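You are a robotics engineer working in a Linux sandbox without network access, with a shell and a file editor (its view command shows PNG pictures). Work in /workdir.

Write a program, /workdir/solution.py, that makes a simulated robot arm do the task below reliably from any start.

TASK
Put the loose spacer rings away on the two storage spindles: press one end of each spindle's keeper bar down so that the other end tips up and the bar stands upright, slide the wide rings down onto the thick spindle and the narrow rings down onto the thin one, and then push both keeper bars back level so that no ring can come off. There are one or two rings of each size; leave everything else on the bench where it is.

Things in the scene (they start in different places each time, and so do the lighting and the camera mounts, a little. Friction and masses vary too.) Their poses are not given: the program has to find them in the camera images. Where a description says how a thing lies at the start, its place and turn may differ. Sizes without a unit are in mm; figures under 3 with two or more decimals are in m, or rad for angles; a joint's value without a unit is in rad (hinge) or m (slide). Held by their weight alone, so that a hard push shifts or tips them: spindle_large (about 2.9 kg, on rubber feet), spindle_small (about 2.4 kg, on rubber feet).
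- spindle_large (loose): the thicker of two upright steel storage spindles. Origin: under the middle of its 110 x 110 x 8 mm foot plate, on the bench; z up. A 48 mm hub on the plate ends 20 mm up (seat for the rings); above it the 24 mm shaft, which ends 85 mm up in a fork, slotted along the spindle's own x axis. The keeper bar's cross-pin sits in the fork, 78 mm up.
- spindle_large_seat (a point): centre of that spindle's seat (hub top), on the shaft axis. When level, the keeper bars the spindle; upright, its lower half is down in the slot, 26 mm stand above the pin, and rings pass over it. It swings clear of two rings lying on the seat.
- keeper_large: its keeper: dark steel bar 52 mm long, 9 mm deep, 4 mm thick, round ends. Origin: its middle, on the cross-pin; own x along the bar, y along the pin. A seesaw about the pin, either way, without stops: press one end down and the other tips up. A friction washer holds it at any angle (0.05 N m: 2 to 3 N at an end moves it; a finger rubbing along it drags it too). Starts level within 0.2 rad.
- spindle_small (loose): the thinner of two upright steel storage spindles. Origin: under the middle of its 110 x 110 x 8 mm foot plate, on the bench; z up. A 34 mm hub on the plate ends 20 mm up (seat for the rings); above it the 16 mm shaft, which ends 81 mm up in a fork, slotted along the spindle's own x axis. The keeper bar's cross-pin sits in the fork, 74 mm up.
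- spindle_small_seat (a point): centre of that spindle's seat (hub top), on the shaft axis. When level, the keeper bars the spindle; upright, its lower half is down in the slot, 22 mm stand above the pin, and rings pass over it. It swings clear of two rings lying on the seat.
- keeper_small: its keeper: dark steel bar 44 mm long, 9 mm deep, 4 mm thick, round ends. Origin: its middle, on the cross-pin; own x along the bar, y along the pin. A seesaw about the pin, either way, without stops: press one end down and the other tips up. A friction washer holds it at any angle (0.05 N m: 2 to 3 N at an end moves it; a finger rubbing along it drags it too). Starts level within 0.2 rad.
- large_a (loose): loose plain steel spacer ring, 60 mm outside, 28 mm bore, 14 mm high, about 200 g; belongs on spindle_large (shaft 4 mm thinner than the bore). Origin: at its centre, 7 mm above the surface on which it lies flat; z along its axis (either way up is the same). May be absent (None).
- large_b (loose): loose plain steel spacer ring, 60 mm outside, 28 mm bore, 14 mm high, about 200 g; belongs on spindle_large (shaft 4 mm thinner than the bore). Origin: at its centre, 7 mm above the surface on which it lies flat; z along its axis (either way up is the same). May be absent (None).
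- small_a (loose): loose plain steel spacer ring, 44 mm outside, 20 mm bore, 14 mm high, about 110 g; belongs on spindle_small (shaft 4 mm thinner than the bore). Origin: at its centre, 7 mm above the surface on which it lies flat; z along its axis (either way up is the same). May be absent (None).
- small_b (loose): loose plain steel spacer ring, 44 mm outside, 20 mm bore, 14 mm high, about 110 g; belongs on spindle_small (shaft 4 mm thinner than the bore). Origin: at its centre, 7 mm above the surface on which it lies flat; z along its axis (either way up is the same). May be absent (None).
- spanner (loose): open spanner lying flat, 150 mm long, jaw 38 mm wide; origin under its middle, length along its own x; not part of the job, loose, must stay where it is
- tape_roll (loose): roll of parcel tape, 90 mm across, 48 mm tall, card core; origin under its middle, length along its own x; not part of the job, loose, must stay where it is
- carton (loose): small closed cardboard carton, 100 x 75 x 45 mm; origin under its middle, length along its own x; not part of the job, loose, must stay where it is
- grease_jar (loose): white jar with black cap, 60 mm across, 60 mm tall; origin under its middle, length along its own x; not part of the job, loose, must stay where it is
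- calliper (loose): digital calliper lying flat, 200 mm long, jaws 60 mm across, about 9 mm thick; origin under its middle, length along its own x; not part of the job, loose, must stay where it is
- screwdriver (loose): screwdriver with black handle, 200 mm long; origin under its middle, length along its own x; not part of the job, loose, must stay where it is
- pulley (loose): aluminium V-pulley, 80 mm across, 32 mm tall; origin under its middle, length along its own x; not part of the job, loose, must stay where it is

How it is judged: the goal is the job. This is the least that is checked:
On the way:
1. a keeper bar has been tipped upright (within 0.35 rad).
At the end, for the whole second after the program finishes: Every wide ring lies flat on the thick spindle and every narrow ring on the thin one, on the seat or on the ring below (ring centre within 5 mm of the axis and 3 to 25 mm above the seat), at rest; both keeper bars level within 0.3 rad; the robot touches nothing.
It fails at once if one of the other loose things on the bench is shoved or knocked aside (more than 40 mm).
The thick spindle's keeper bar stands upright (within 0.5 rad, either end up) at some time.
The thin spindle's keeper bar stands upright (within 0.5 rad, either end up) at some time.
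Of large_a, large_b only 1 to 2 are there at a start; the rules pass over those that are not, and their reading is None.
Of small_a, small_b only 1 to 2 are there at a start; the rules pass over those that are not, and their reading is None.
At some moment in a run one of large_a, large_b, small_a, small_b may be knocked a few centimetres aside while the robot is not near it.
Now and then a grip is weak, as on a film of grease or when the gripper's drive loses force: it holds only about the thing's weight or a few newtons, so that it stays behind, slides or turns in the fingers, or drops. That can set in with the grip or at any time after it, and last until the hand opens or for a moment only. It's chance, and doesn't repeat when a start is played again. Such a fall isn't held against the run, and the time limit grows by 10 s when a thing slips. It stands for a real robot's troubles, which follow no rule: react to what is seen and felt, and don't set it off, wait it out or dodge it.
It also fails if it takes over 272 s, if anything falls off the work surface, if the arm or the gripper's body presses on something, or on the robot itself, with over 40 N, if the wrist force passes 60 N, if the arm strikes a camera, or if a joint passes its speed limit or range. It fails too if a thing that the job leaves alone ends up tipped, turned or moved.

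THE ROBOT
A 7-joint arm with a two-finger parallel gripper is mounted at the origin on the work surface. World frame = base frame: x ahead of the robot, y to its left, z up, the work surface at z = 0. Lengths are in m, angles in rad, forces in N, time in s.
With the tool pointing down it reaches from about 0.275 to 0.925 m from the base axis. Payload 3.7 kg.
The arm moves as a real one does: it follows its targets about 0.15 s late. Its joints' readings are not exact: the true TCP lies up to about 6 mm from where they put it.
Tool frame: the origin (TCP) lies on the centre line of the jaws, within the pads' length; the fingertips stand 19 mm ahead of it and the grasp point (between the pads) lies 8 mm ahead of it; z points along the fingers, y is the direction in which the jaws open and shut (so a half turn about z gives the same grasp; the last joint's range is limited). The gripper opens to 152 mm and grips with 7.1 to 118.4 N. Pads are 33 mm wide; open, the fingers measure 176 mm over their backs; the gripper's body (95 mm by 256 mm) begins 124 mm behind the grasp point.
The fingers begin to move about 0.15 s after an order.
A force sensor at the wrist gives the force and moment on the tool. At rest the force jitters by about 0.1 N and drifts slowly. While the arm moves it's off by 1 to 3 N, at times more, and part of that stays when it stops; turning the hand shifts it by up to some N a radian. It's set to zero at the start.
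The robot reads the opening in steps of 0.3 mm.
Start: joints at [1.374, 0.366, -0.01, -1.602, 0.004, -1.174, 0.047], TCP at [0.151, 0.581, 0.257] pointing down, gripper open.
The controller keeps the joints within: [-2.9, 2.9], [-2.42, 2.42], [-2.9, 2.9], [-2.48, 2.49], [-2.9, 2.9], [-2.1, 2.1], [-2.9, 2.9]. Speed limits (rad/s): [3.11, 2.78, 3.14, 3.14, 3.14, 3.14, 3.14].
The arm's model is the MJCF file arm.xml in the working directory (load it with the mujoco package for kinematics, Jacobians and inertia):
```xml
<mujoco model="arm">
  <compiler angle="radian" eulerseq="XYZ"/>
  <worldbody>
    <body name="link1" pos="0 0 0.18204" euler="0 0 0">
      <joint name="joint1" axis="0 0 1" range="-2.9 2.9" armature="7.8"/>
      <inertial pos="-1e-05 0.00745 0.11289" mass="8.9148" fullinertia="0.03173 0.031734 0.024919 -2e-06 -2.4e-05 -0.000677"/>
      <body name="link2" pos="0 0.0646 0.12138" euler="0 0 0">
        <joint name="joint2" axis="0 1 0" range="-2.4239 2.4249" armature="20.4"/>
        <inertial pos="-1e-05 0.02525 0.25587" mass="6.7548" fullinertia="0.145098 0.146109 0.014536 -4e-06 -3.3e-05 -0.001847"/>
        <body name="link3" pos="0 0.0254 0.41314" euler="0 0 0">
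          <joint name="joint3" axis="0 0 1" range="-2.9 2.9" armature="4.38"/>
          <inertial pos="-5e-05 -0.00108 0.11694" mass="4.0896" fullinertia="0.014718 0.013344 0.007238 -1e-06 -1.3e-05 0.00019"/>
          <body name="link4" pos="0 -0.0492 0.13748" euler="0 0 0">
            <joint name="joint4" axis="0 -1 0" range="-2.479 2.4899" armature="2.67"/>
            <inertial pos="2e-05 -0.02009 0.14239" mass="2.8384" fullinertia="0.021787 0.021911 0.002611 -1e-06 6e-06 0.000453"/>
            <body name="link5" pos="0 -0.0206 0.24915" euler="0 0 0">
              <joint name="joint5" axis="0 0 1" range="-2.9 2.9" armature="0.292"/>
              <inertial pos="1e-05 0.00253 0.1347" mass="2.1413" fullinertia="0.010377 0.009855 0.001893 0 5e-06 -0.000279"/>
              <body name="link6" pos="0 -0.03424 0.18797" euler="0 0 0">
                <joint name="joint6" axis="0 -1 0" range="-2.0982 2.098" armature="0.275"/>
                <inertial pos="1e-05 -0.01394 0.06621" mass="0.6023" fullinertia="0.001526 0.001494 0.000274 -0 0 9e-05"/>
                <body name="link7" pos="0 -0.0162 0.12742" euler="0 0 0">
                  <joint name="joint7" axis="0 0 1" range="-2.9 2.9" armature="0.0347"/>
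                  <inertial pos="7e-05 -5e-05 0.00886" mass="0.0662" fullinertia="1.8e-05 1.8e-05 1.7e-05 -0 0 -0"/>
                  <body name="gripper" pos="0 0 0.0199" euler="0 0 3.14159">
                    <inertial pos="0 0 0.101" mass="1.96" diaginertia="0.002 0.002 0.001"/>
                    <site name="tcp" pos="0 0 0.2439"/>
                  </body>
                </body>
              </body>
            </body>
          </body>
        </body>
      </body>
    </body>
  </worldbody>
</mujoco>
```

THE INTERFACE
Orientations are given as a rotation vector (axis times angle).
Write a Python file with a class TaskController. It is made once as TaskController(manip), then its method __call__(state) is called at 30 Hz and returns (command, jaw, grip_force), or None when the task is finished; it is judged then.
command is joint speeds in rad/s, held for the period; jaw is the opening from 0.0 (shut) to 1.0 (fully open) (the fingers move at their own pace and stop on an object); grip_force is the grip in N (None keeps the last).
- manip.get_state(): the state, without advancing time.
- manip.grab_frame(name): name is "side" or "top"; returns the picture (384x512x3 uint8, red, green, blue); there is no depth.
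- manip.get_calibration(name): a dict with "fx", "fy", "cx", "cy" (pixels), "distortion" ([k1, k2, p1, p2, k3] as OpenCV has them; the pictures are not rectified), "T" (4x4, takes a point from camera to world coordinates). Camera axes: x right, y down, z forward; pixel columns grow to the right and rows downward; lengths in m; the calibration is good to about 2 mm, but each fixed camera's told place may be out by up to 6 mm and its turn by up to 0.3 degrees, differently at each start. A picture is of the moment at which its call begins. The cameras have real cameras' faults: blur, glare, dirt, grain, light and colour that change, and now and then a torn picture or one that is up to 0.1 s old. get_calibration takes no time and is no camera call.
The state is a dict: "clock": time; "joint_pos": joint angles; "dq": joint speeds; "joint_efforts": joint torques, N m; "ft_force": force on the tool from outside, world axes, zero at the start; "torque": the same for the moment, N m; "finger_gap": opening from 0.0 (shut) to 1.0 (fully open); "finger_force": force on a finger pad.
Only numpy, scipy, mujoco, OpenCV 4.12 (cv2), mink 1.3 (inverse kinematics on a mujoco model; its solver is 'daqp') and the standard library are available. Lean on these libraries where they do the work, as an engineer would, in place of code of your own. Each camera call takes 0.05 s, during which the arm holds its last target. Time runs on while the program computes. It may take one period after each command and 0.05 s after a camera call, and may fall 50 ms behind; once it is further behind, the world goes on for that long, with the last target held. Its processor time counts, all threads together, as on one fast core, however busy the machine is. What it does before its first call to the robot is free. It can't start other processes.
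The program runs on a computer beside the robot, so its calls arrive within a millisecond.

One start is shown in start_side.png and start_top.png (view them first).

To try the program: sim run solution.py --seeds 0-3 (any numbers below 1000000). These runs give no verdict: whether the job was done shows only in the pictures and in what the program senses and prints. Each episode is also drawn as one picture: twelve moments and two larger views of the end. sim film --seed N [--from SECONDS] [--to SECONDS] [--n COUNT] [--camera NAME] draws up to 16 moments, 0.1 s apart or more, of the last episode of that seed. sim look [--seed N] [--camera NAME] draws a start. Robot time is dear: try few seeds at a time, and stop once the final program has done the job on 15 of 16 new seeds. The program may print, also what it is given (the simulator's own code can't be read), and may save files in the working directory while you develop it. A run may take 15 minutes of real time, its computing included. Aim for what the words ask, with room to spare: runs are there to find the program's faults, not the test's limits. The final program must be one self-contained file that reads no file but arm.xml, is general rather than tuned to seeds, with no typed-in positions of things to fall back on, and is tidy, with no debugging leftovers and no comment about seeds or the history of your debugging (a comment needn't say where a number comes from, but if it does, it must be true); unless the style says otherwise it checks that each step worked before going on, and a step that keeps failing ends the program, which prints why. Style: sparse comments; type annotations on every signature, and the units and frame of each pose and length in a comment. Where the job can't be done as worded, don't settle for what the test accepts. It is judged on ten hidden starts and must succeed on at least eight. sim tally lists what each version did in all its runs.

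View /workdir/start_side.png

View /workdir/start_top.png

```bash
cd /workdir; ls -la; sim --help; sim run --help; sim look --help; sim film --help; nproc; python -V; cat arm.xml | head -5
```

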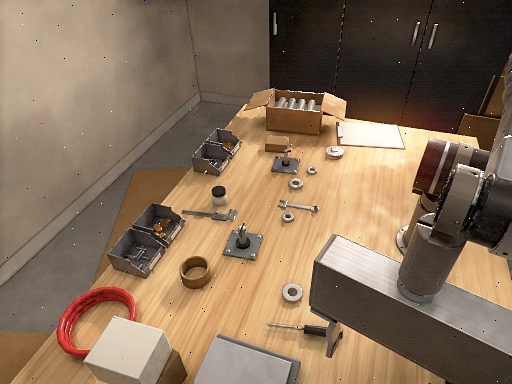

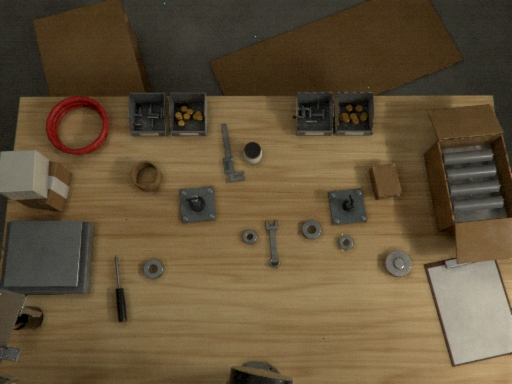

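```text
total 624
drwxr-xr-x  3 agent agent   4096 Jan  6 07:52 .
drwxr-xr-x 23 root  root    4096 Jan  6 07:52 ..
-rw-r--r--  1 agent agent   2421 Jan  1  1970 arm.xml
drwxr-xr-x  2 agent agent   4096 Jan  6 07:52 pics
-rw-r--r--  1 agent agent 331208 Jan  1  1970 start_side.png
-rw-r--r--  1 agent agent 288642 Jan  1  1970 start_top.png
usage: sim [-h] {run,look,film,tally} ...

positional arguments:
  {run,look,film,tally}

options:
  -h, --help            show this help message and exit
usage: sim run [-h] [--seeds SEEDS] [--film] program

positional arguments:
  program

options:
  -h, --help     show this help message and exit
  --seeds SEEDS
  --film
usage: sim look [-h] [--seed SEED] [--camera CAMERA]

options:
  -h, --help       show this help message and exit
  --seed SEED
  --camera CAMERA
usage: sim film [-h] [--seed SEED] [--from START] [--to STOP] [--n N]
                [--camera CAMERA]

options:
  -h, --help       show this help message and exit
  --seed SEED
  --from START
  --to STOP
  --n N
  --camera CAMERA
4
Python 3.13.15
<mujoco model="arm">
  <compiler angle="radian" eulerseq="XYZ"/>
  <worldbody>
    <body name="link1" pos="0 0 0.18204" euler="0 0 0">
      <joint name="joint1" axis="0 0 1" range="-2.9 2.9" armature="7.8"/>
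```

```bash
cd /workdir; ls pics; mkdir -p d; cat > probe.py <<'E'
import numpy as np, cv2, pickle, time, os
class TaskController:
    def __init__(s, m):
        s.m=m; s.n=0
    def __call__(s, st):
        m=s.m
        d={'st':st}
        for c in ('top','side'):
            d[c]=[m.grab_frame(c) for i in range(8)]
            d['c'+c]=m.get_calibration(c)
        print(st, d['ctop'], d['cside'])
        k=len([f for f in os.listdir('d') if f.startswith('s')])
        pickle.dump(d,open(f'd/s{k}.pkl','wb'))
        return None
E
time sim run probe.py --seeds 0-1; ls d pics; sim look --seed 1
```

```text
seed 0: ran (2.1 s)
  peaks (forces smoothed over 0.04 s; joint_speed as a share of its limit): {'wrist_N': 0.03, 'joint_speed': 0.0}
  printed:
    {'clock': 0.0, 'joint_pos': array([ 1.37379781,  0.36685644, -0.01000133, -1.60257737,  0.00402973,
           -1.17371223,  0.04680479]), 'dq': array([-1.31504293e-03, -4.84539189e-04, -8.99234618e-04,  8.71129912e-05,
            5.22982226e-04,  1.73743697e-03,  6.30459323e-04]), 'joint_efforts': array([-6.00635093e-02, -4.97373584e+01, -2.37337149e+00,  2.13785475e+01,
           -1.14310817e+00,  3.68169330e-02,  5.35474247e-02]), 'ft_force': array([0., 0., 0.]), 'torque': array([-0.0014829 , -0.0009592 , -0.00223052]), 'finger_force': 0.0, 'finger_gap': 1.0004656348373557} {'fx': 491.6266666666666, 'fy': 491.6266666666666, 'cx': 260.72666666666663, 'cy': 203.44666666666666, 'distortion': array([-0.0057,  0.    ,  0.    ,  0.    ,  0.    ]), 'T': array([[-0.02010688, -0.97393861,  0.22591879,  0.21376638],
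           [-0.99979514,  0.02011176, -0.00228021, -0.02423603],
           [-0.00232284, -0.22591836, -0.97414347,  1.53303087],
           [ 0.        ,  0.        ,  0.        ,  1.        ]])} {'fx': 345.12, 'fy': 344.74666666666667, 'cx': 263.21733333333333, 'cy': 191.98, 'distortion': array([-5.457e-02,  6.415e-02,  2.800e-04, -1.000e-05, -2.073e-02]), 'T': array([[-0.93671842, -0.23423708,  0.26017606,  0.23392051],
           [-0.34975687,  0.59405707, -0.72440757,  0.86176851],
           [ 0.01512369, -0.76956428, -0.63839023,  0.85338307],
           [ 0.        ,  0.        ,  0.        ,  1.        ]])}
seed 1: ran (2.1 s)
  peaks (forces smoothed over 0.04 s; joint_speed as a share of its limit): {'wrist_N': 0.03, 'joint_speed': 0.0}
  printed:
    {'clock': 0.0, 'joint_pos': array([ 1.37380088,  0.36685925, -0.0100056 , -1.60258042,  0.00403059,
           -1.17370412,  0.04679873]), 'dq': array([-1.12662429e-03, -6.02329545e-06,  1.55905254e-03,  1.20178845e-03,
            6.84722060e-04,  7.59397109e-04,  9.99605790e-04]), 'joint_efforts': array([ -0.05225582, -49.67926179,  -2.34544233,  21.44770498,
            -1.09135646,   0.0591301 ,   0.05263779]), 'ft_force': array([0., 0., 0.]), 'torque': array([ 0.0022011 , -0.00503602,  0.00148996]), 'finger_force': 0.0, 'finger_gap': 1.0004656348373557} {'fx': 491.6266666666666, 'fy': 491.6266666666666, 'cx': 260.72666666666663, 'cy': 203.44666666666666, 'distortion': array([-0.0057,  0.    ,  0.    ,  0.    ,  0.    ]), 'T': array([[-3.45402038e-02, -9.72463136e-01,  2.30483020e-01,
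             1.95371489e-01],
           [-9.99364830e-01,  3.56315556e-02,  5.73184740e-04,
            -1.39821624e-02],
           [-8.76986958e-03, -2.30316826e-01, -9.73076178e-01,
             1.55474261e+00],
           [ 0.00000000e+00,  0.00000000e+00,  0.00000000e+00,
             1.00000000e+00]])} {'fx': 345.12, 'fy': 344.74666666666667, 'cx': 263.21733333333333, 'cy': 191.98, 'distortion': array([-5.457e-02,  6.415e-02,  2.800e-04, -1.000e-05, -2.073e-02]), 'T': array([[-0.94688926, -0.19447463,  0.2560866 ,  0.23312884],
           [-0.32112688,  0.6132064 , -0.72170315,  0.87643631],
           [-0.01668099, -0.76560925, -0.64308959,  0.8688769 ],
           [ 0.        ,  0.        ,  0.        ,  1.        ]])}
2 run
d:
s0.pkl
s1.pkl

pics:
picture: /workdir/pics/look_1.png

real	0m13.141s
user	0m0.037s
sys	0m0.020s
```

```bash
cd /workdir; cat > v.py <<'E'
import pickle,cv2,numpy as np
def proj(c,P):
    T=np.linalg.inv(c['T']);K=np.array([[c['fx'],0,c['cx']],[0,c['fy'],c['cy']],[0,0,1]])
    return cv2.projectPoints(np.asarray(P,float).reshape(-1,3),cv2.Rodrigues(T[:3,:3])[0],T[:3,3],K,c['distortion'])[0].reshape(-1,2)
def ortho(im,c,z,x0=.2,x1=.85,y0=-.6,y1=.6,r=.001):
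    X,Y=np.meshgrid(np.arange(x1,x0,-r),np.arange(y1,y0,-r),indexing='ij')
    uv=proj(c,np.stack([X,Y,X*0+z],-1)).reshape(*X.shape,2).astype(np.float32)
    return cv2.remap(im,uv,None,cv2.INTER_CUBIC)
if __name__=='__main__':
  for k in (0,1):
    d=pickle.load(open(f'd/s{k}.pkl','rb'))
    o=[ortho(np.median(d[c],0).astype(np.uint8),d['c'+c],.01) for c in('top','side')]
    cv2.imwrite(f'o{k}.png',np.vstack(o)[...,::-1])
E
python v.py
```

View /workdir/o0.png

View /workdir/o1.png

View /workdir/pics/look_1.png

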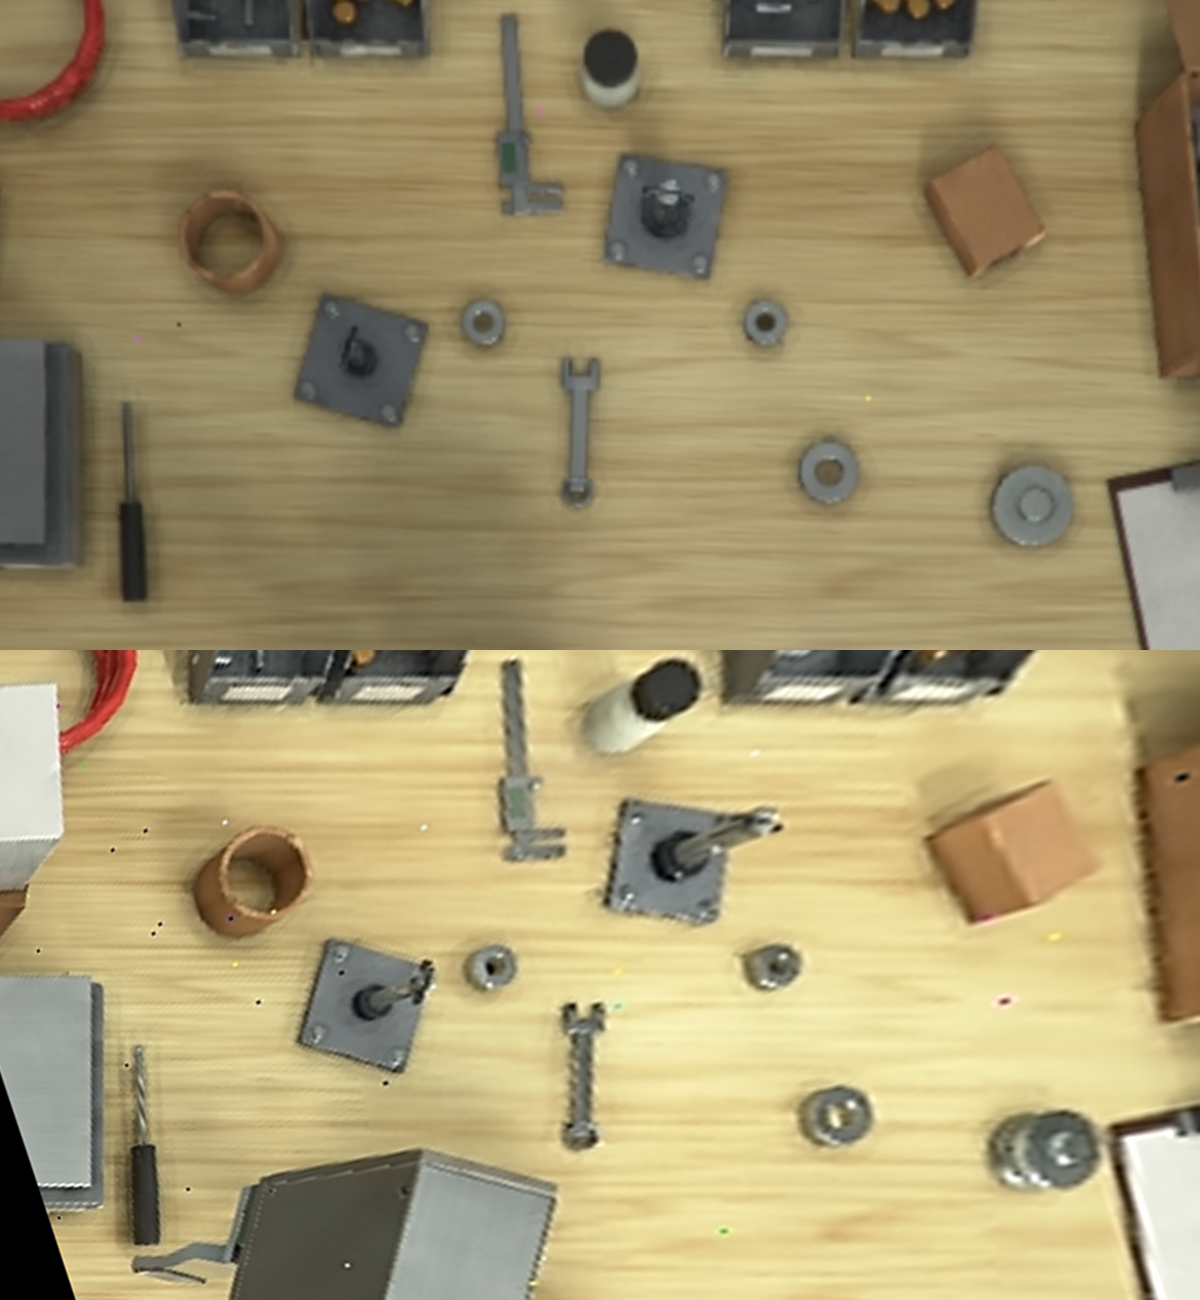

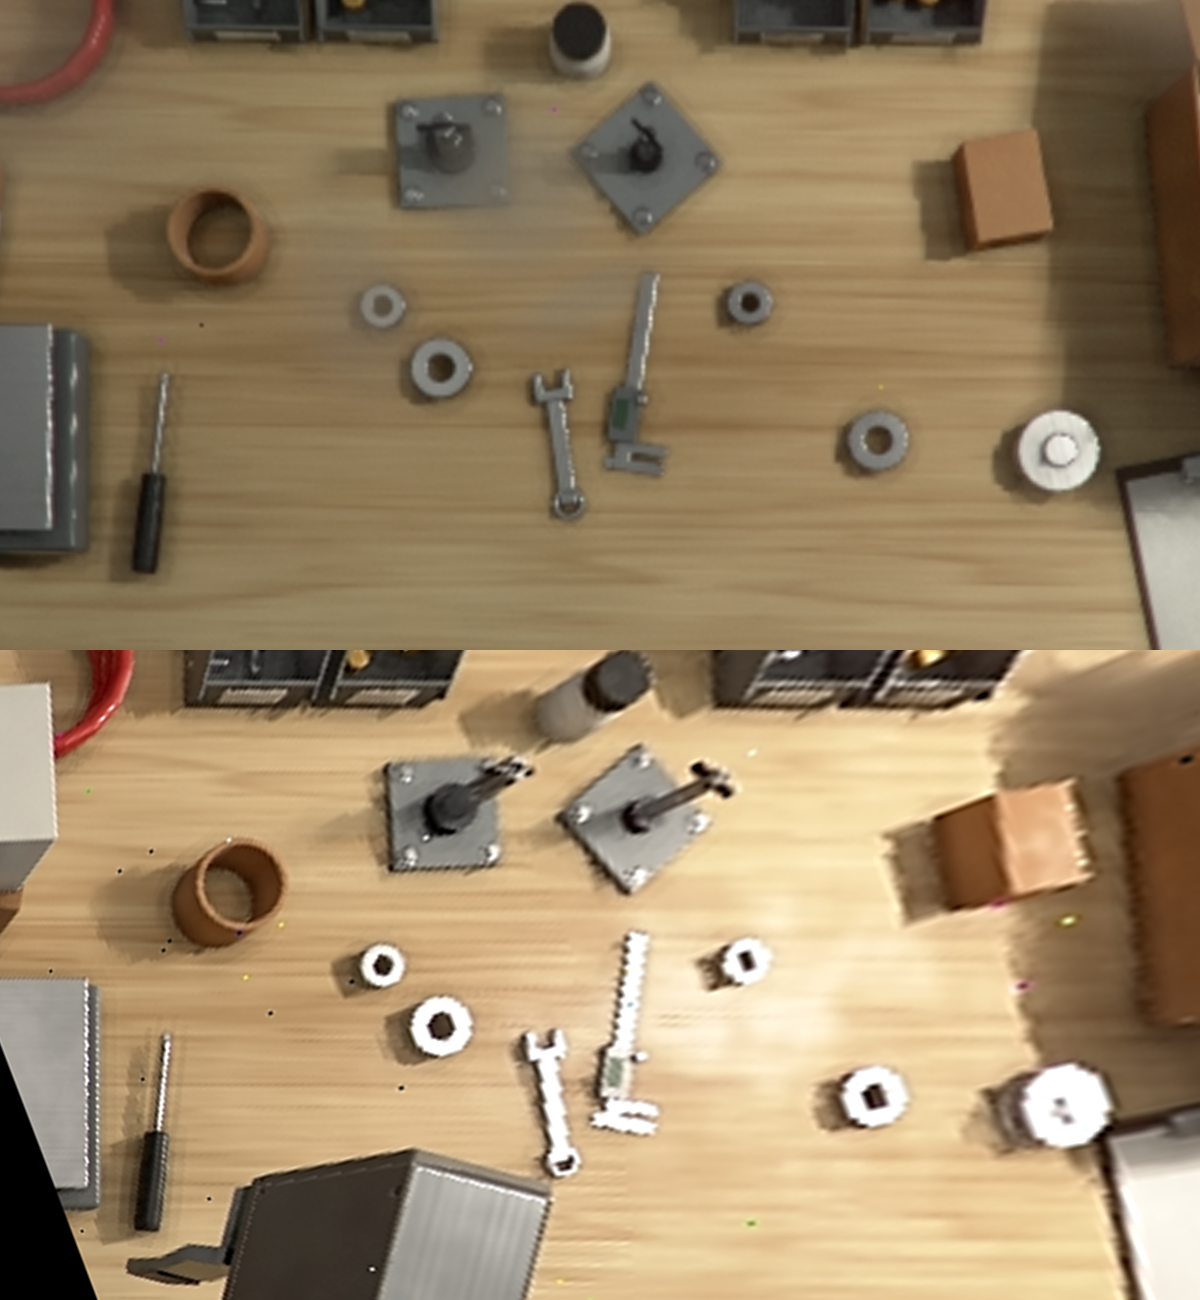

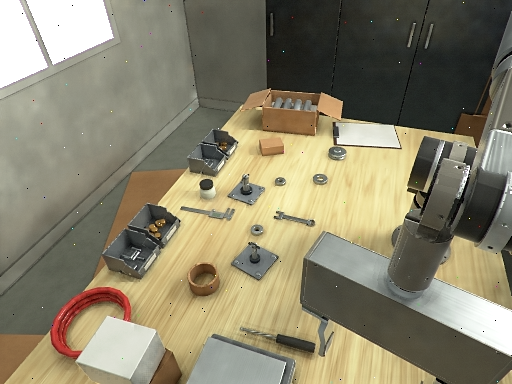

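```bash
cd /workdir; cat > probe.py <<'E'
import numpy as np, pickle
class TaskController:
    def __init__(s, m):
        s.m=m
    def __call__(s, st):
        m=s.m
        d={'st':st}
        for c in ('top','side'):
            d[c]=[m.grab_frame(c) for i in range(5)]
            d['c'+c]=m.get_calibration(c)
        k=int(d['ctop']['T'][0,3]*1e6); print(k)
        pickle.dump(d,open(f'd/s{k}.pkl','wb'))
        return None
E
sim run probe.py --seeds 2-11 | grep -v peaks
cat > v2.py <<'E'
from v import *
import glob
o=[]
for f in sorted(glob.glob('d/s*.pkl')):
    d=pickle.load(open(f,'rb'))
    im=ortho(np.median(d['top'],0).astype(np.uint8),d['ctop'],.01,r=.002).copy(); cv2.putText(im,f,(5,15),0,.5,(255,255,255));o.append(im)
cv2.imwrite('o.png',np.vstack([np.hstack(o[i:i+3]) for i in range(0,12,3)])[...,::-1])
E
python v2.py
```

View /workdir/o.png

```text
seed 2: ran (1.8 s)
  printed:
    206638
seed 3: ran (1.8 s)
  printed:
    220719
seed 4: ran (1.8 s)
  printed:
    197919
seed 5: ran (1.8 s)
  printed:
    207141
seed 6: ran (1.8 s)
  printed:
    234015
seed 7: ran (1.8 s)
  printed:
    194466
seed 8: ran (1.8 s)
  printed:
    226687
seed 9: ran (1.8 s)
  printed:
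    206626
seed 10: ran (1.8 s)
  printed:
    233139
seed 11: ran (1.8 s)
  printed:
    203221
10 run
```

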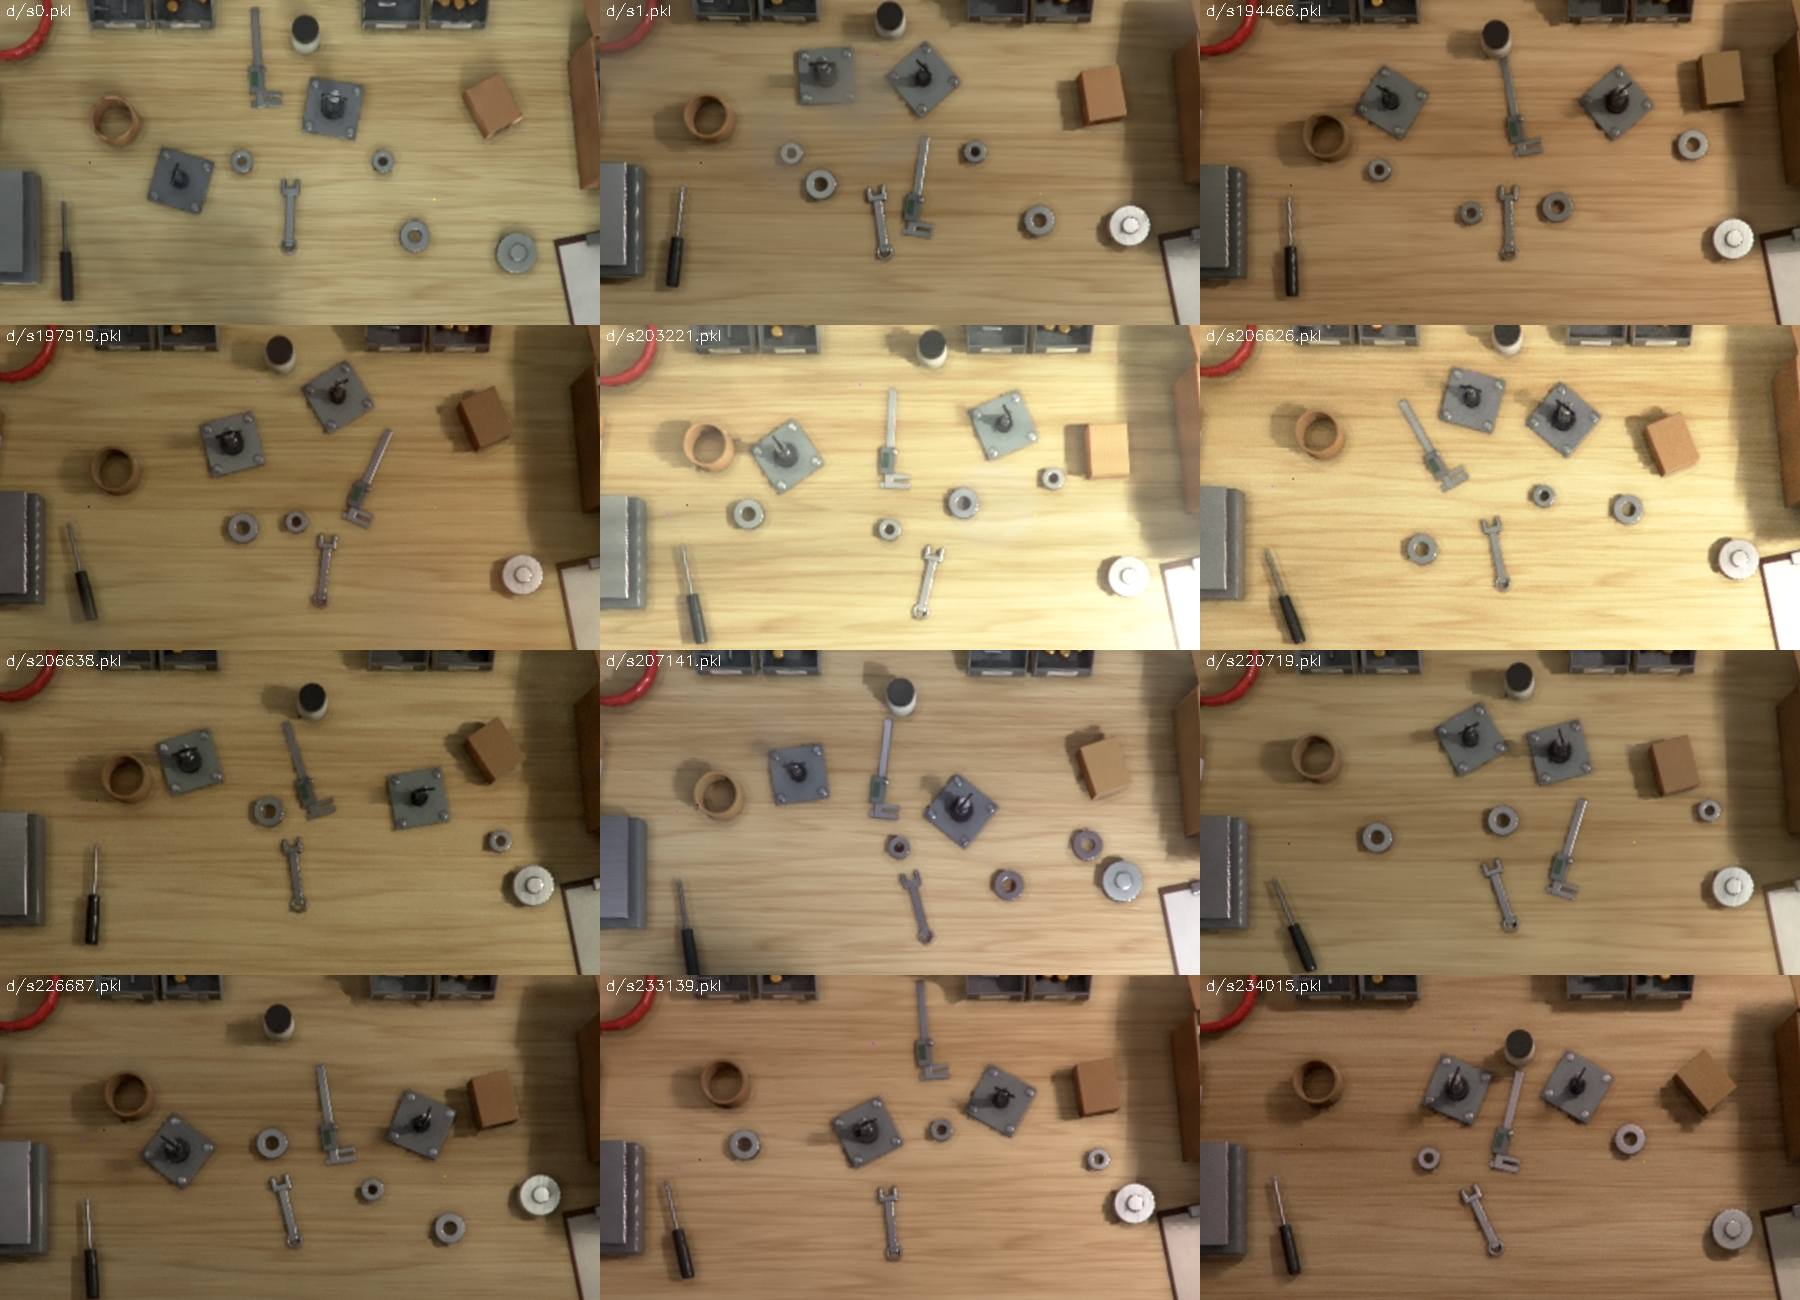

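```bash
cd /workdir; cat > vis.py <<'E'
import cv2, numpy as np
from scipy import ndimage, optimize
CELL=0.002; X0,X1,Y0,Y1=0.10,0.93,-0.70,0.70
def project(cal,P):
    T=np.linalg.inv(cal['T']);K=np.array([[cal['fx'],0,cal['cx']],[0,cal['fy'],cal['cy']],[0,0,1]])
    P=np.asarray(P,float); c=P@T[:3,:3].T+T[:3,3]
    x=c[...,0]/c[...,2];y=c[...,1]/c[...,2];k1,k2,p1,p2,k3=cal['distortion'];r=x*x+y*y;f=1+r*(k1+r*(k2+r*k3))
    return np.stack([cal['fx']*(x*f+2*p1*x*y+p2*(r+2*x*x))+cal['cx'],cal['fy']*(y*f+p1*(r+2*y*y)+2*p2*x*y)+cal['cy']],-1)
GX,GY=np.meshgrid(np.arange(X0,X1,CELL),np.arange(Y0,Y1,CELL),indexing='ij')
def plan(im,cal,z):
    uv=project(cal,np.stack([GX,GY,GX*0+z],-1)).astype(np.float32)
    return cv2.remap(im.astype(np.float32),uv,None,cv2.INTER_LINEAR,borderMode=cv2.BORDER_REPLICATE)
def maps(rgb):
    l=np.log(rgb+8)
    ch=0.5*(l[...,0]+l[...,1])-l[...,2]
    ch=l[...,0]*.7+.3*l[...,1]-l[...,2]
    def bg(a,lo,hi):
        s=cv2.resize(a,None,fx=.25,fy=.25,interpolation=cv2.INTER_AREA)
        s=ndimage.percentile_filter(s,65,size=23)
        return cv2.resize(s,a.shape[::-1])
    return bg(ch,0,1)-ch, l.mean(-1), bg(ch,0,1)
if __name__=='__main__':
    import glob,pickle
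    o=[]
    for f in sorted(glob.glob('d/s*.pkl')):
        d=pickle.load(open(f,'rb'))
        g,l,b=maps(plan(np.median(d['top'],0),d['ctop'],.012))
        o.append(np.clip(g*300+60,0,255).astype(np.uint8)[::-1,::-1][30:360,50:650])
    cv2.imwrite('o.png',np.vstack([np.hstack(o[i:i+3]) for i in range(0,12,3)]))
E
python vis.py
```

View /workdir/o.png

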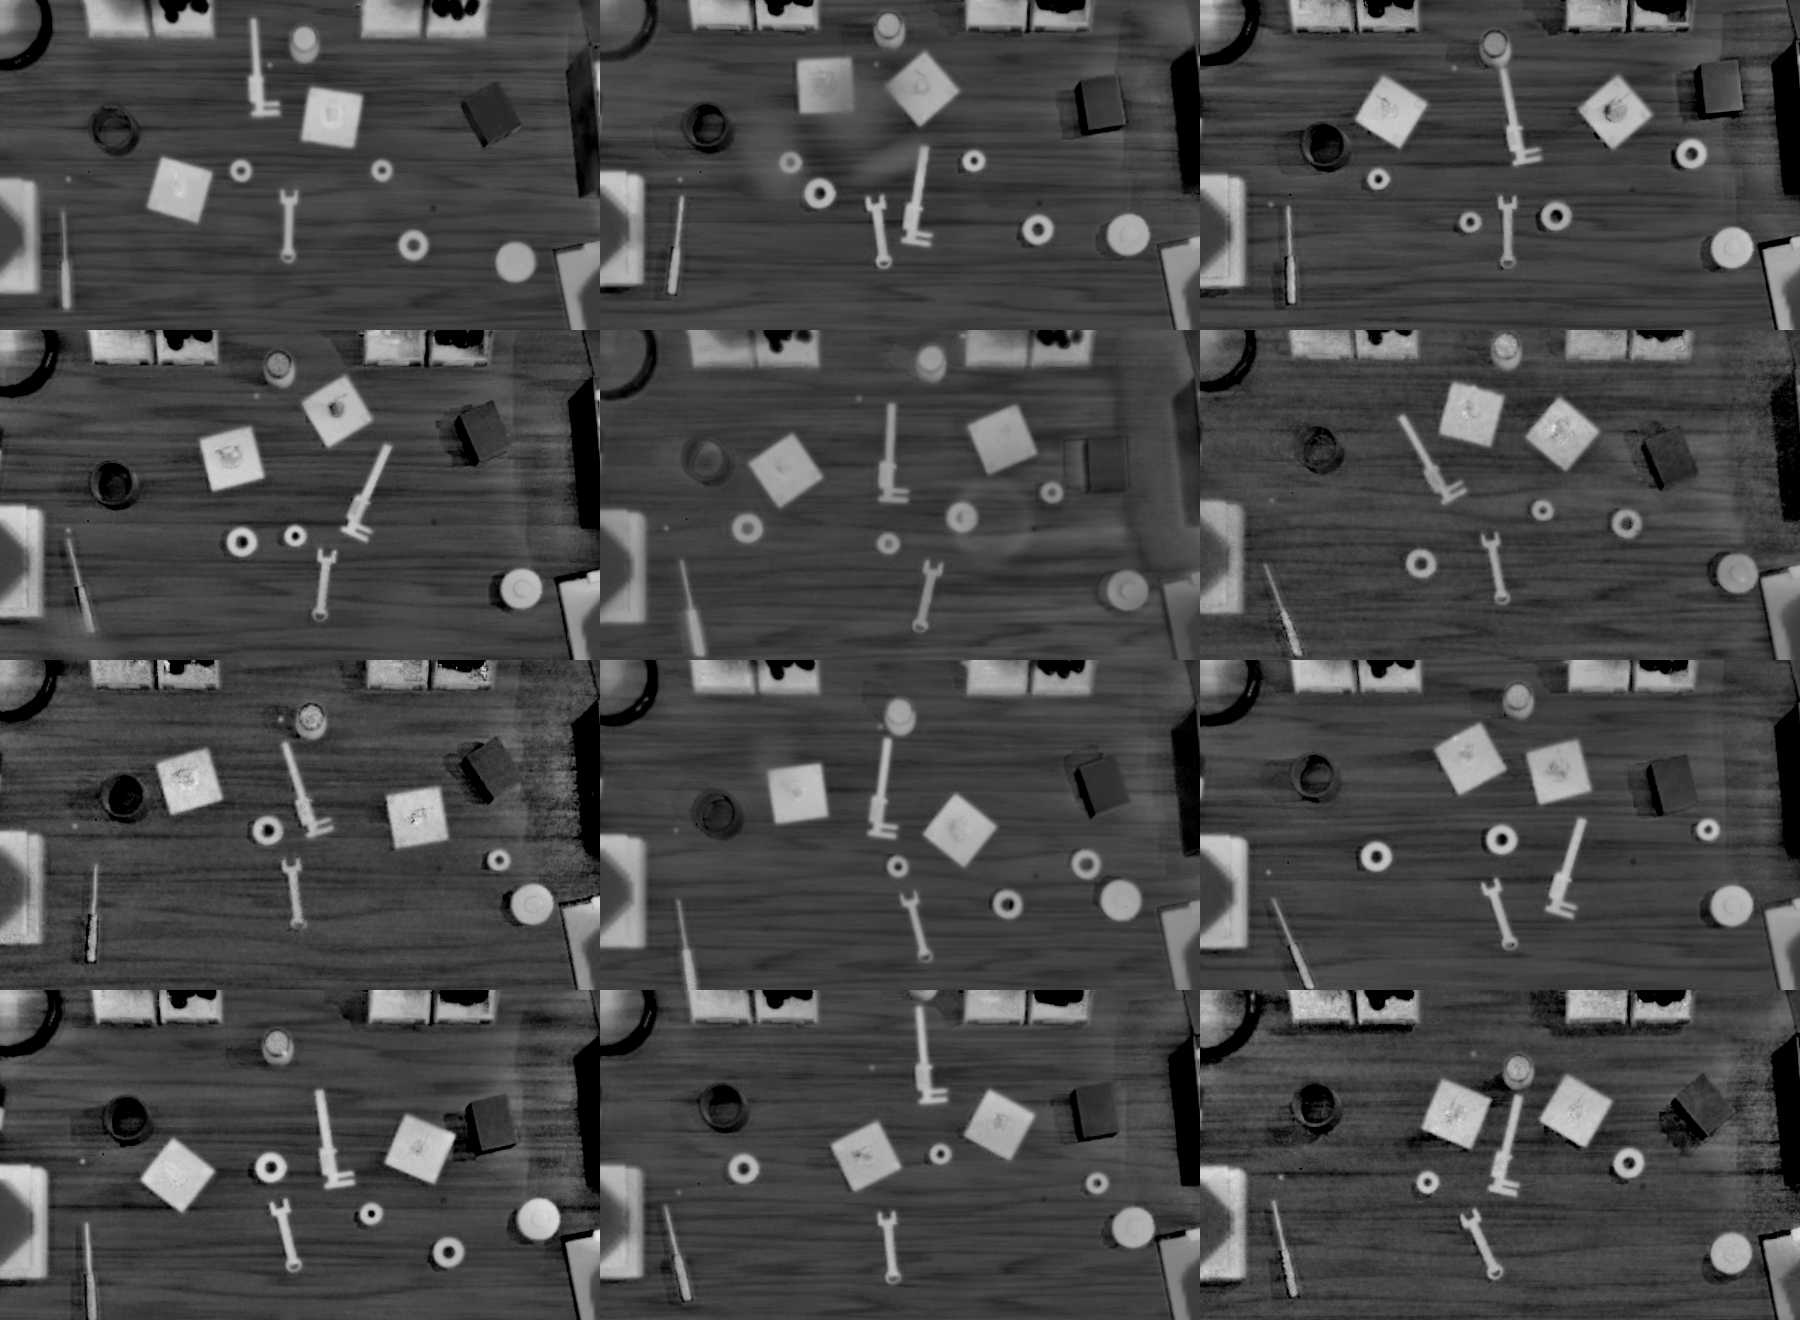

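```bash
cd /workdir; cat > p1.py <<'E'
"""Put the spacer rings on their spindles and close the keeper bars.

Lengths are in m, angles in rad, forces in N. Positions are in the world frame,
either as the top camera reports them ("seen") or as the arm's joint readings do
("felt"); the two differ by up to 2 cm. The hand always points down: its pose is
the felt point midway between the fingertips and the heading of the jaw axis.
"""
from __future__ import annotations

from collections import deque
from dataclasses import dataclass, field
from typing import Any, Callable, Generator

import cv2
import mink
import mujoco
import numpy as np
from scipy import ndimage

DT = 1 / 30  # s
STROKE = 0.152  # m, full jaw opening
TIP_AHEAD = 0.019  # m, fingertips beyond the TCP
FINGER_THICKNESS = 0.012  # m
PAD_WIDTH = 0.033  # m
RING_HEIGHT = 0.014  # m
PLATE_SIDE = 0.110  # m
PLATE_HEIGHT = 0.008  # m
SEAT_HEIGHT = 0.020  # m above the bench
BAR_DEPTH = 0.009  # m
REACH = (0.28, 0.88)  # m from the base axis

CELL = 0.002  # m, cell of the plan view
GRID = np.stack(np.meshgrid(np.arange(0.15, 0.90, CELL), np.arange(-0.66, 0.66, CELL),
                            indexing="ij"), axis=-1)  # m, seen x, y of each cell


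@dataclass(frozen=True)
class Size:
    name: str
    ring: float  # m, outside diameter
    bore: float  # m
    shaft: float  # m, diameter
    bar: float  # m, keeper length
    top: float  # m, fork top above the bench
    pin: float  # m, cross-pin above the bench


SIZES = (Size("wide", 0.060, 0.028, 0.024, 0.052, 0.085, 0.078),
         Size("narrow", 0.044, 0.020, 0.016, 0.044, 0.081, 0.074))


@dataclass
class Ring:
    size: Size
    seen: np.ndarray  # m, seen x, y of the centre
    score: float


def heading(angle: float) -> np.ndarray:
    return np.array([np.cos(angle), np.sin(angle)])


def template(inside: Callable[[np.ndarray, np.ndarray], np.ndarray], half: float) -> np.ndarray:
    """Blurred plan-view picture, 2 * half (m) across, of the shape inside(x, y)."""
    cells = 2 * round(half / CELL) + 1
    axis = (np.arange(4 * cells) - (4 * cells - 1) / 2) * CELL / 4
    fine = inside(*np.meshgrid(axis, axis, indexing="ij")).astype(np.float32)
    coarse = cv2.resize(fine, (cells, cells), interpolation=cv2.INTER_AREA)
    return cv2.GaussianBlur(coarse, (0, 0), 0.9)


def correlate(picture: np.ndarray, shape: np.ndarray) -> np.ndarray:
    pad = len(shape) // 2
    padded = cv2.copyMakeBorder(picture, pad, pad, pad, pad, cv2.BORDER_REPLICATE)
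    return cv2.matchTemplate(padded, shape, cv2.TM_CCOEFF_NORMED)


def peaks(score: np.ndarray, least: float) -> list[tuple[int, int]]:
    """Cells of the local maxima within the arm's reach, best first."""
    radius = np.linalg.norm(GRID, axis=-1)
    found = (score == cv2.dilate(score, np.ones((15, 15), np.uint8))) & (score > least)
    found &= (radius > REACH[0]) & (radius < REACH[1])
    return sorted(map(tuple, np.argwhere(found)), key=lambda cell: -score[cell])


class BenchView:
    """The top camera's picture, resampled as a plan of the bench."""

    def __init__(self, picture: np.ndarray, calibration: dict[str, Any]) -> None:
        to_camera = np.linalg.inv(calibration["T"])
        lens = np.array([[calibration["fx"], 0, calibration["cx"]],
                         [0, calibration["fy"], calibration["cy"]], [0, 0, 1]])
        # Takes a cell (column, row, 1) on the plane at half a ring's height to camera axes.
        cell_to_world = np.array([[0, CELL, GRID[0, 0, 0]], [CELL, 0, GRID[0, 0, 1]],
                                  [0, 0, RING_HEIGHT / 2], [0, 0, 1]])
        cell_to_camera = to_camera[:3] @ cell_to_world
        maps = cv2.initUndistortRectifyMap(lens, np.asarray(calibration["distortion"], float),
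                                           np.linalg.inv(cell_to_camera), np.eye(3),
                                           GRID.shape[1::-1], cv2.CV_32FC1)
        self.plan = cv2.remap(picture.astype(np.float32), *maps, cv2.INTER_LINEAR,
                              borderMode=cv2.BORDER_REPLICATE)
        red, green, blue = cv2.split(np.log(self.plan + 8))
        self.steel = self._above_wood(blue - 0.7 * red - 0.3 * green)
        self.card = self._above_wood(red - green)

    @staticmethod
    def _above_wood(tint: np.ndarray) -> np.ndarray:
        coarse = cv2.resize(tint, None, fx=1 / 6, fy=1 / 6, interpolation=cv2.INTER_AREA)
        wood = ndimage.median_filter(coarse, size=21)
        return tint - cv2.resize(wood, tint.shape[::-1])

    def plates(self) -> list[tuple[np.ndarray, float, float]]:
        """Seen centre (m), edge heading (rad) and match of each square plate, best first."""
        def square(angle: float) -> np.ndarray:
            c, s = heading(angle)
            return template(lambda x, y: np.maximum(abs(c * x + s * y), abs(c * y - s * x))
                            < PLATE_SIDE / 2, 0.084)

        angles = np.radians(np.arange(0, 90, 6))
        scores = np.stack([correlate(self.steel, square(a)) for a in angles])
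        found = []
        for cell in peaks(scores.max(axis=0), 0.6)[:2]:
            match = scores[:, cell[0], cell[1]]
            best = int(match.argmax())
            before, after = match[best - 1], match[(best + 1) % len(angles)]
            shift = 0.5 * (before - after) / (before - 2 * match[best] + after)
            found.append((self._refine(scores[best], cell), angles[best] + shift * angles[1], match[best]))
        return found

    def rings(self) -> list[Ring]:
        found: list[Ring] = []
        for size in SIZES:
            shape = template(lambda x, y: (np.hypot(x, y) < size.ring / 2 + 0.001)
                             & (np.hypot(x, y) > size.bore / 2 - 0.001), size.ring / 2 + 0.006)
            score = correlate(self.steel, shape)
            found += [Ring(size, self._refine(score, cell), float(score[cell]))
                      for cell in peaks(score, 0.5)]
        return sorted(found, key=lambda ring: -ring.score)

    @staticmethod
    def _refine(score: np.ndarray, cell: tuple[int, int]) -> np.ndarray:
        """Seen x, y (m) of a peak, to a fraction of a cell."""
        patch = cv2.getRectSubPix(score, (3, 3), (float(cell[1]), float(cell[0])))
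        shift = [0.5 * (a - c) / min(a - 2 * b + c, -1e-6) for a, b, c in (patch[:, 1], patch[1])]
        return GRID[cell] + CELL * np.clip(shift, -1, 1)
E
cat > t.py <<'E'
from p1 import *
import glob,pickle,time
o=[]
for f in sorted(glob.glob('d/s*.pkl')):
    d=pickle.load(open(f,'rb'));t=time.process_time()
    v=BenchView(np.median(d['top'],0),d['ctop']);t1=time.process_time()
    print(f,[(p.round(3),round(a,2),round(float(s),2)) for p,a,s in v.plates()]);t2=time.process_time()
    print('  ',[(r.size.name[0],r.seen.round(2).tolist(),round(r.score,2)) for r in v.rings()][:8],round(t1-t,2),round(t2-t1,2),round(time.process_time()-t2,2))
    o.append(np.clip(v.card*800+100,0,255).astype(np.uint8)[::-1,::-1][20:350,30:630])
cv2.imwrite('o.png',np.vstack([np.hstack(o[i:i+3]) for i in range(0,12,3)]))
E
python t.py
```

View /workdir/o.png

```text
d/s0.pkl [(array([0.49, 0.24]), np.float64(1.28), 0.99), (array([ 0.635, -0.065]), np.float64(1.41), 0.98)]
   [('w', [0.38, -0.23], 0.96), ('n', [0.53, 0.12], 0.96), ('n', [0.53, -0.17], 0.94), ('n', [0.79, -0.01], 0.74), ('w', [0.78, -0.01], 0.62), ('n', [0.31, 0.55], 0.61), ('w', [0.48, 0.56], 0.58), ('n', [0.48, 0.55], 0.58)] 0.17 0.23 0.04
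d/s1.pkl [(array([ 0.693, -0.046]), np.float64(0.72), 0.97), (array([0.699, 0.149]), np.float64(0.06), 0.94)]
   [('w', [0.41, -0.28], 0.97), ('w', [0.48, 0.16], 0.96), ('n', [0.55, -0.15], 0.96), ('n', [0.54, 0.22], 0.92), ('w', [0.81, 0.02], 0.67), ('n', [0.82, 0.02], 0.66), ('n', [0.47, 0.05], 0.62), ('n', [0.64, -0.3], 0.6)] 0.15 0.18 0.04
d/s194466.pkl [(array([0.647, 0.217]), np.float64(1.01), 0.98), (array([ 0.646, -0.233]), np.float64(0.71), 0.96)]
   [('w', [0.56, -0.39], 0.95), ('n', [0.51, 0.24], 0.95), ('n', [0.43, 0.06], 0.94), ('w', [0.44, -0.11], 0.93), ('w', [0.77, 0.01], 0.63), ('n', [0.47, -0.02], 0.61), ('w', [0.33, 0.54], 0.6), ('n', [0.36, 0.47], 0.59)] 0.11 0.19 0.04
d/s197919.pkl [(array([0.613, 0.136]), np.float64(0.25), 0.98), (array([ 0.708, -0.075]), np.float64(0.54), 0.96)]
   [('w', [0.45, 0.12], 0.96), ('n', [0.46, 0.01], 0.95), ('w', [0.79, 0.04], 0.69), ('n', [0.42, -0.06], 0.62), ('w', [0.32, 0.55], 0.58), ('n', [0.32, 0.54], 0.55), ('n', [0.49, 0.54], 0.55), ('n', [0.78, 0.03], 0.55)] 0.11 0.21 0.03
d/s203221.pkl [(array([0.589, 0.228]), np.float64(0.61), 0.99), (array([ 0.652, -0.206]), np.float64(0.4), 0.99)]
   [('n', [0.21, -0.6], 1.0), ('w', [0.47, 0.3], 0.94), ('n', [0.44, 0.02], 0.92), ('n', [0.55, -0.31], 0.92), ('w', [0.49, -0.13], 0.84), ('n', [0.81, -0.06], 0.74), ('w', [0.81, -0.06], 0.65), ('n', [0.49, -0.12], 0.64)] 0.1 0.17 0.03
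d/s206626.pkl [(array([0.702, 0.056]), np.float64(1.31), 0.98), (array([ 0.663, -0.127]), np.float64(0.87), 0.98)]
   [('w', [0.18, -0.64], 1.0), ('w', [0.2, -0.65], 1.0), ('n', [0.2, -0.64], 1.0), ('n', [0.21, -0.64], 1.0), ('w', [0.4, 0.16], 0.96), ('w', [0.48, -0.26], 0.94), ('n', [0.17, -0.62], 0.94), ('n', [0.51, -0.09], 0.91)] 0.12 0.19 0.04
d/s206638.pkl [(array([0.628, 0.221]), np.float64(0.29), 0.98), (array([ 0.555, -0.237]), np.float64(0.17), 0.97)]
   [('w', [0.53, 0.06], 0.94), ('n', [0.47, -0.4], 0.94), ('w', [0.74, -0.02], 0.71), ('n', [0.46, 0.02], 0.61), ('n', [0.55, -0.44], 0.58), ('w', [0.33, 0.55], 0.57), ('n', [0.29, 0.26], 0.57), ('n', [0.33, 0.54], 0.56)] 0.13 0.19 0.04
d/s207141.pkl [(array([ 0.529, -0.121]), np.float64(0.9), 0.98), (array([0.603, 0.204]), np.float64(0.14), 0.98)]
   [('w', [0.46, -0.38], 0.95), ('w', [0.38, -0.22], 0.95), ('n', [0.46, 0.0], 0.95), ('w', [0.75, -0.0], 0.69), ('n', [0.77, 0.0], 0.65), ('n', [0.58, -0.49], 0.62), ('w', [0.32, 0.54], 0.59), ('n', [0.4, -0.02], 0.58)] 0.12 0.19 0.05
d/s220719.pkl [(array([0.673, 0.059]), np.float64(0.5), 0.98), (array([ 0.647, -0.119]), np.float64(0.25), 0.98)]
   [('w', [0.48, 0.25], 0.97), ('n', [0.53, -0.42], 0.96), ('w', [0.51, -0.0], 0.95), ('w', [0.79, -0.04], 0.68), ('n', [0.8, -0.04], 0.66), ('w', [0.32, 0.54], 0.59), ('n', [0.35, -0.56], 0.58), ('n', [0.49, 0.54], 0.57)] 0.12 0.21 0.04
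d/s226687.pkl [(array([0.499, 0.245]), np.float64(0.91), 0.98), (array([ 0.552, -0.242]), np.float64(1.17), 0.98)]
   [('w', [0.34, -0.3], 0.96), ('w', [0.51, 0.06], 0.96), ('n', [0.42, -0.14], 0.94), ('w', [0.75, 0.04], 0.66), ('n', [0.44, 0.04], 0.6), ('w', [0.32, 0.54], 0.59), ('n', [0.32, 0.54], 0.57), ('n', [0.37, -0.61], 0.57)] 0.1 0.21 0.04
d/s233139.pkl [(array([ 0.6  , -0.201]), np.float64(1.07), 0.98), (array([0.537, 0.067]), np.float64(0.46), 0.98)]
   [('w', [0.51, 0.31], 0.97), ('n', [0.48, -0.4], 0.95), ('n', [0.54, -0.08], 0.94), ('n', [0.32, 0.55], 0.58), ('w', [0.49, 0.55], 0.57), ('w', [0.32, 0.55], 0.57), ('n', [0.62, -0.48], 0.57), ('n', [0.37, -0.6], 0.57)] 0.12 0.17 0.04
d/s234015.pkl [(array([ 0.629, -0.153]), np.float64(1.04), 0.97), (array([0.623, 0.087]), np.float64(1.17), 0.96)]
   [('w', [0.52, -0.26], 0.97), ('n', [0.49, 0.14], 0.96), ('n', [0.71, -0.04], 0.71), ('w', [0.7, -0.04], 0.63), ('n', [0.41, 0.06], 0.61), ('w', [0.32, 0.54], 0.59), ('n', [0.32, 0.54], 0.57), ('n', [0.7, 0.44], 0.56)] 0.12 0.19 0.04
```

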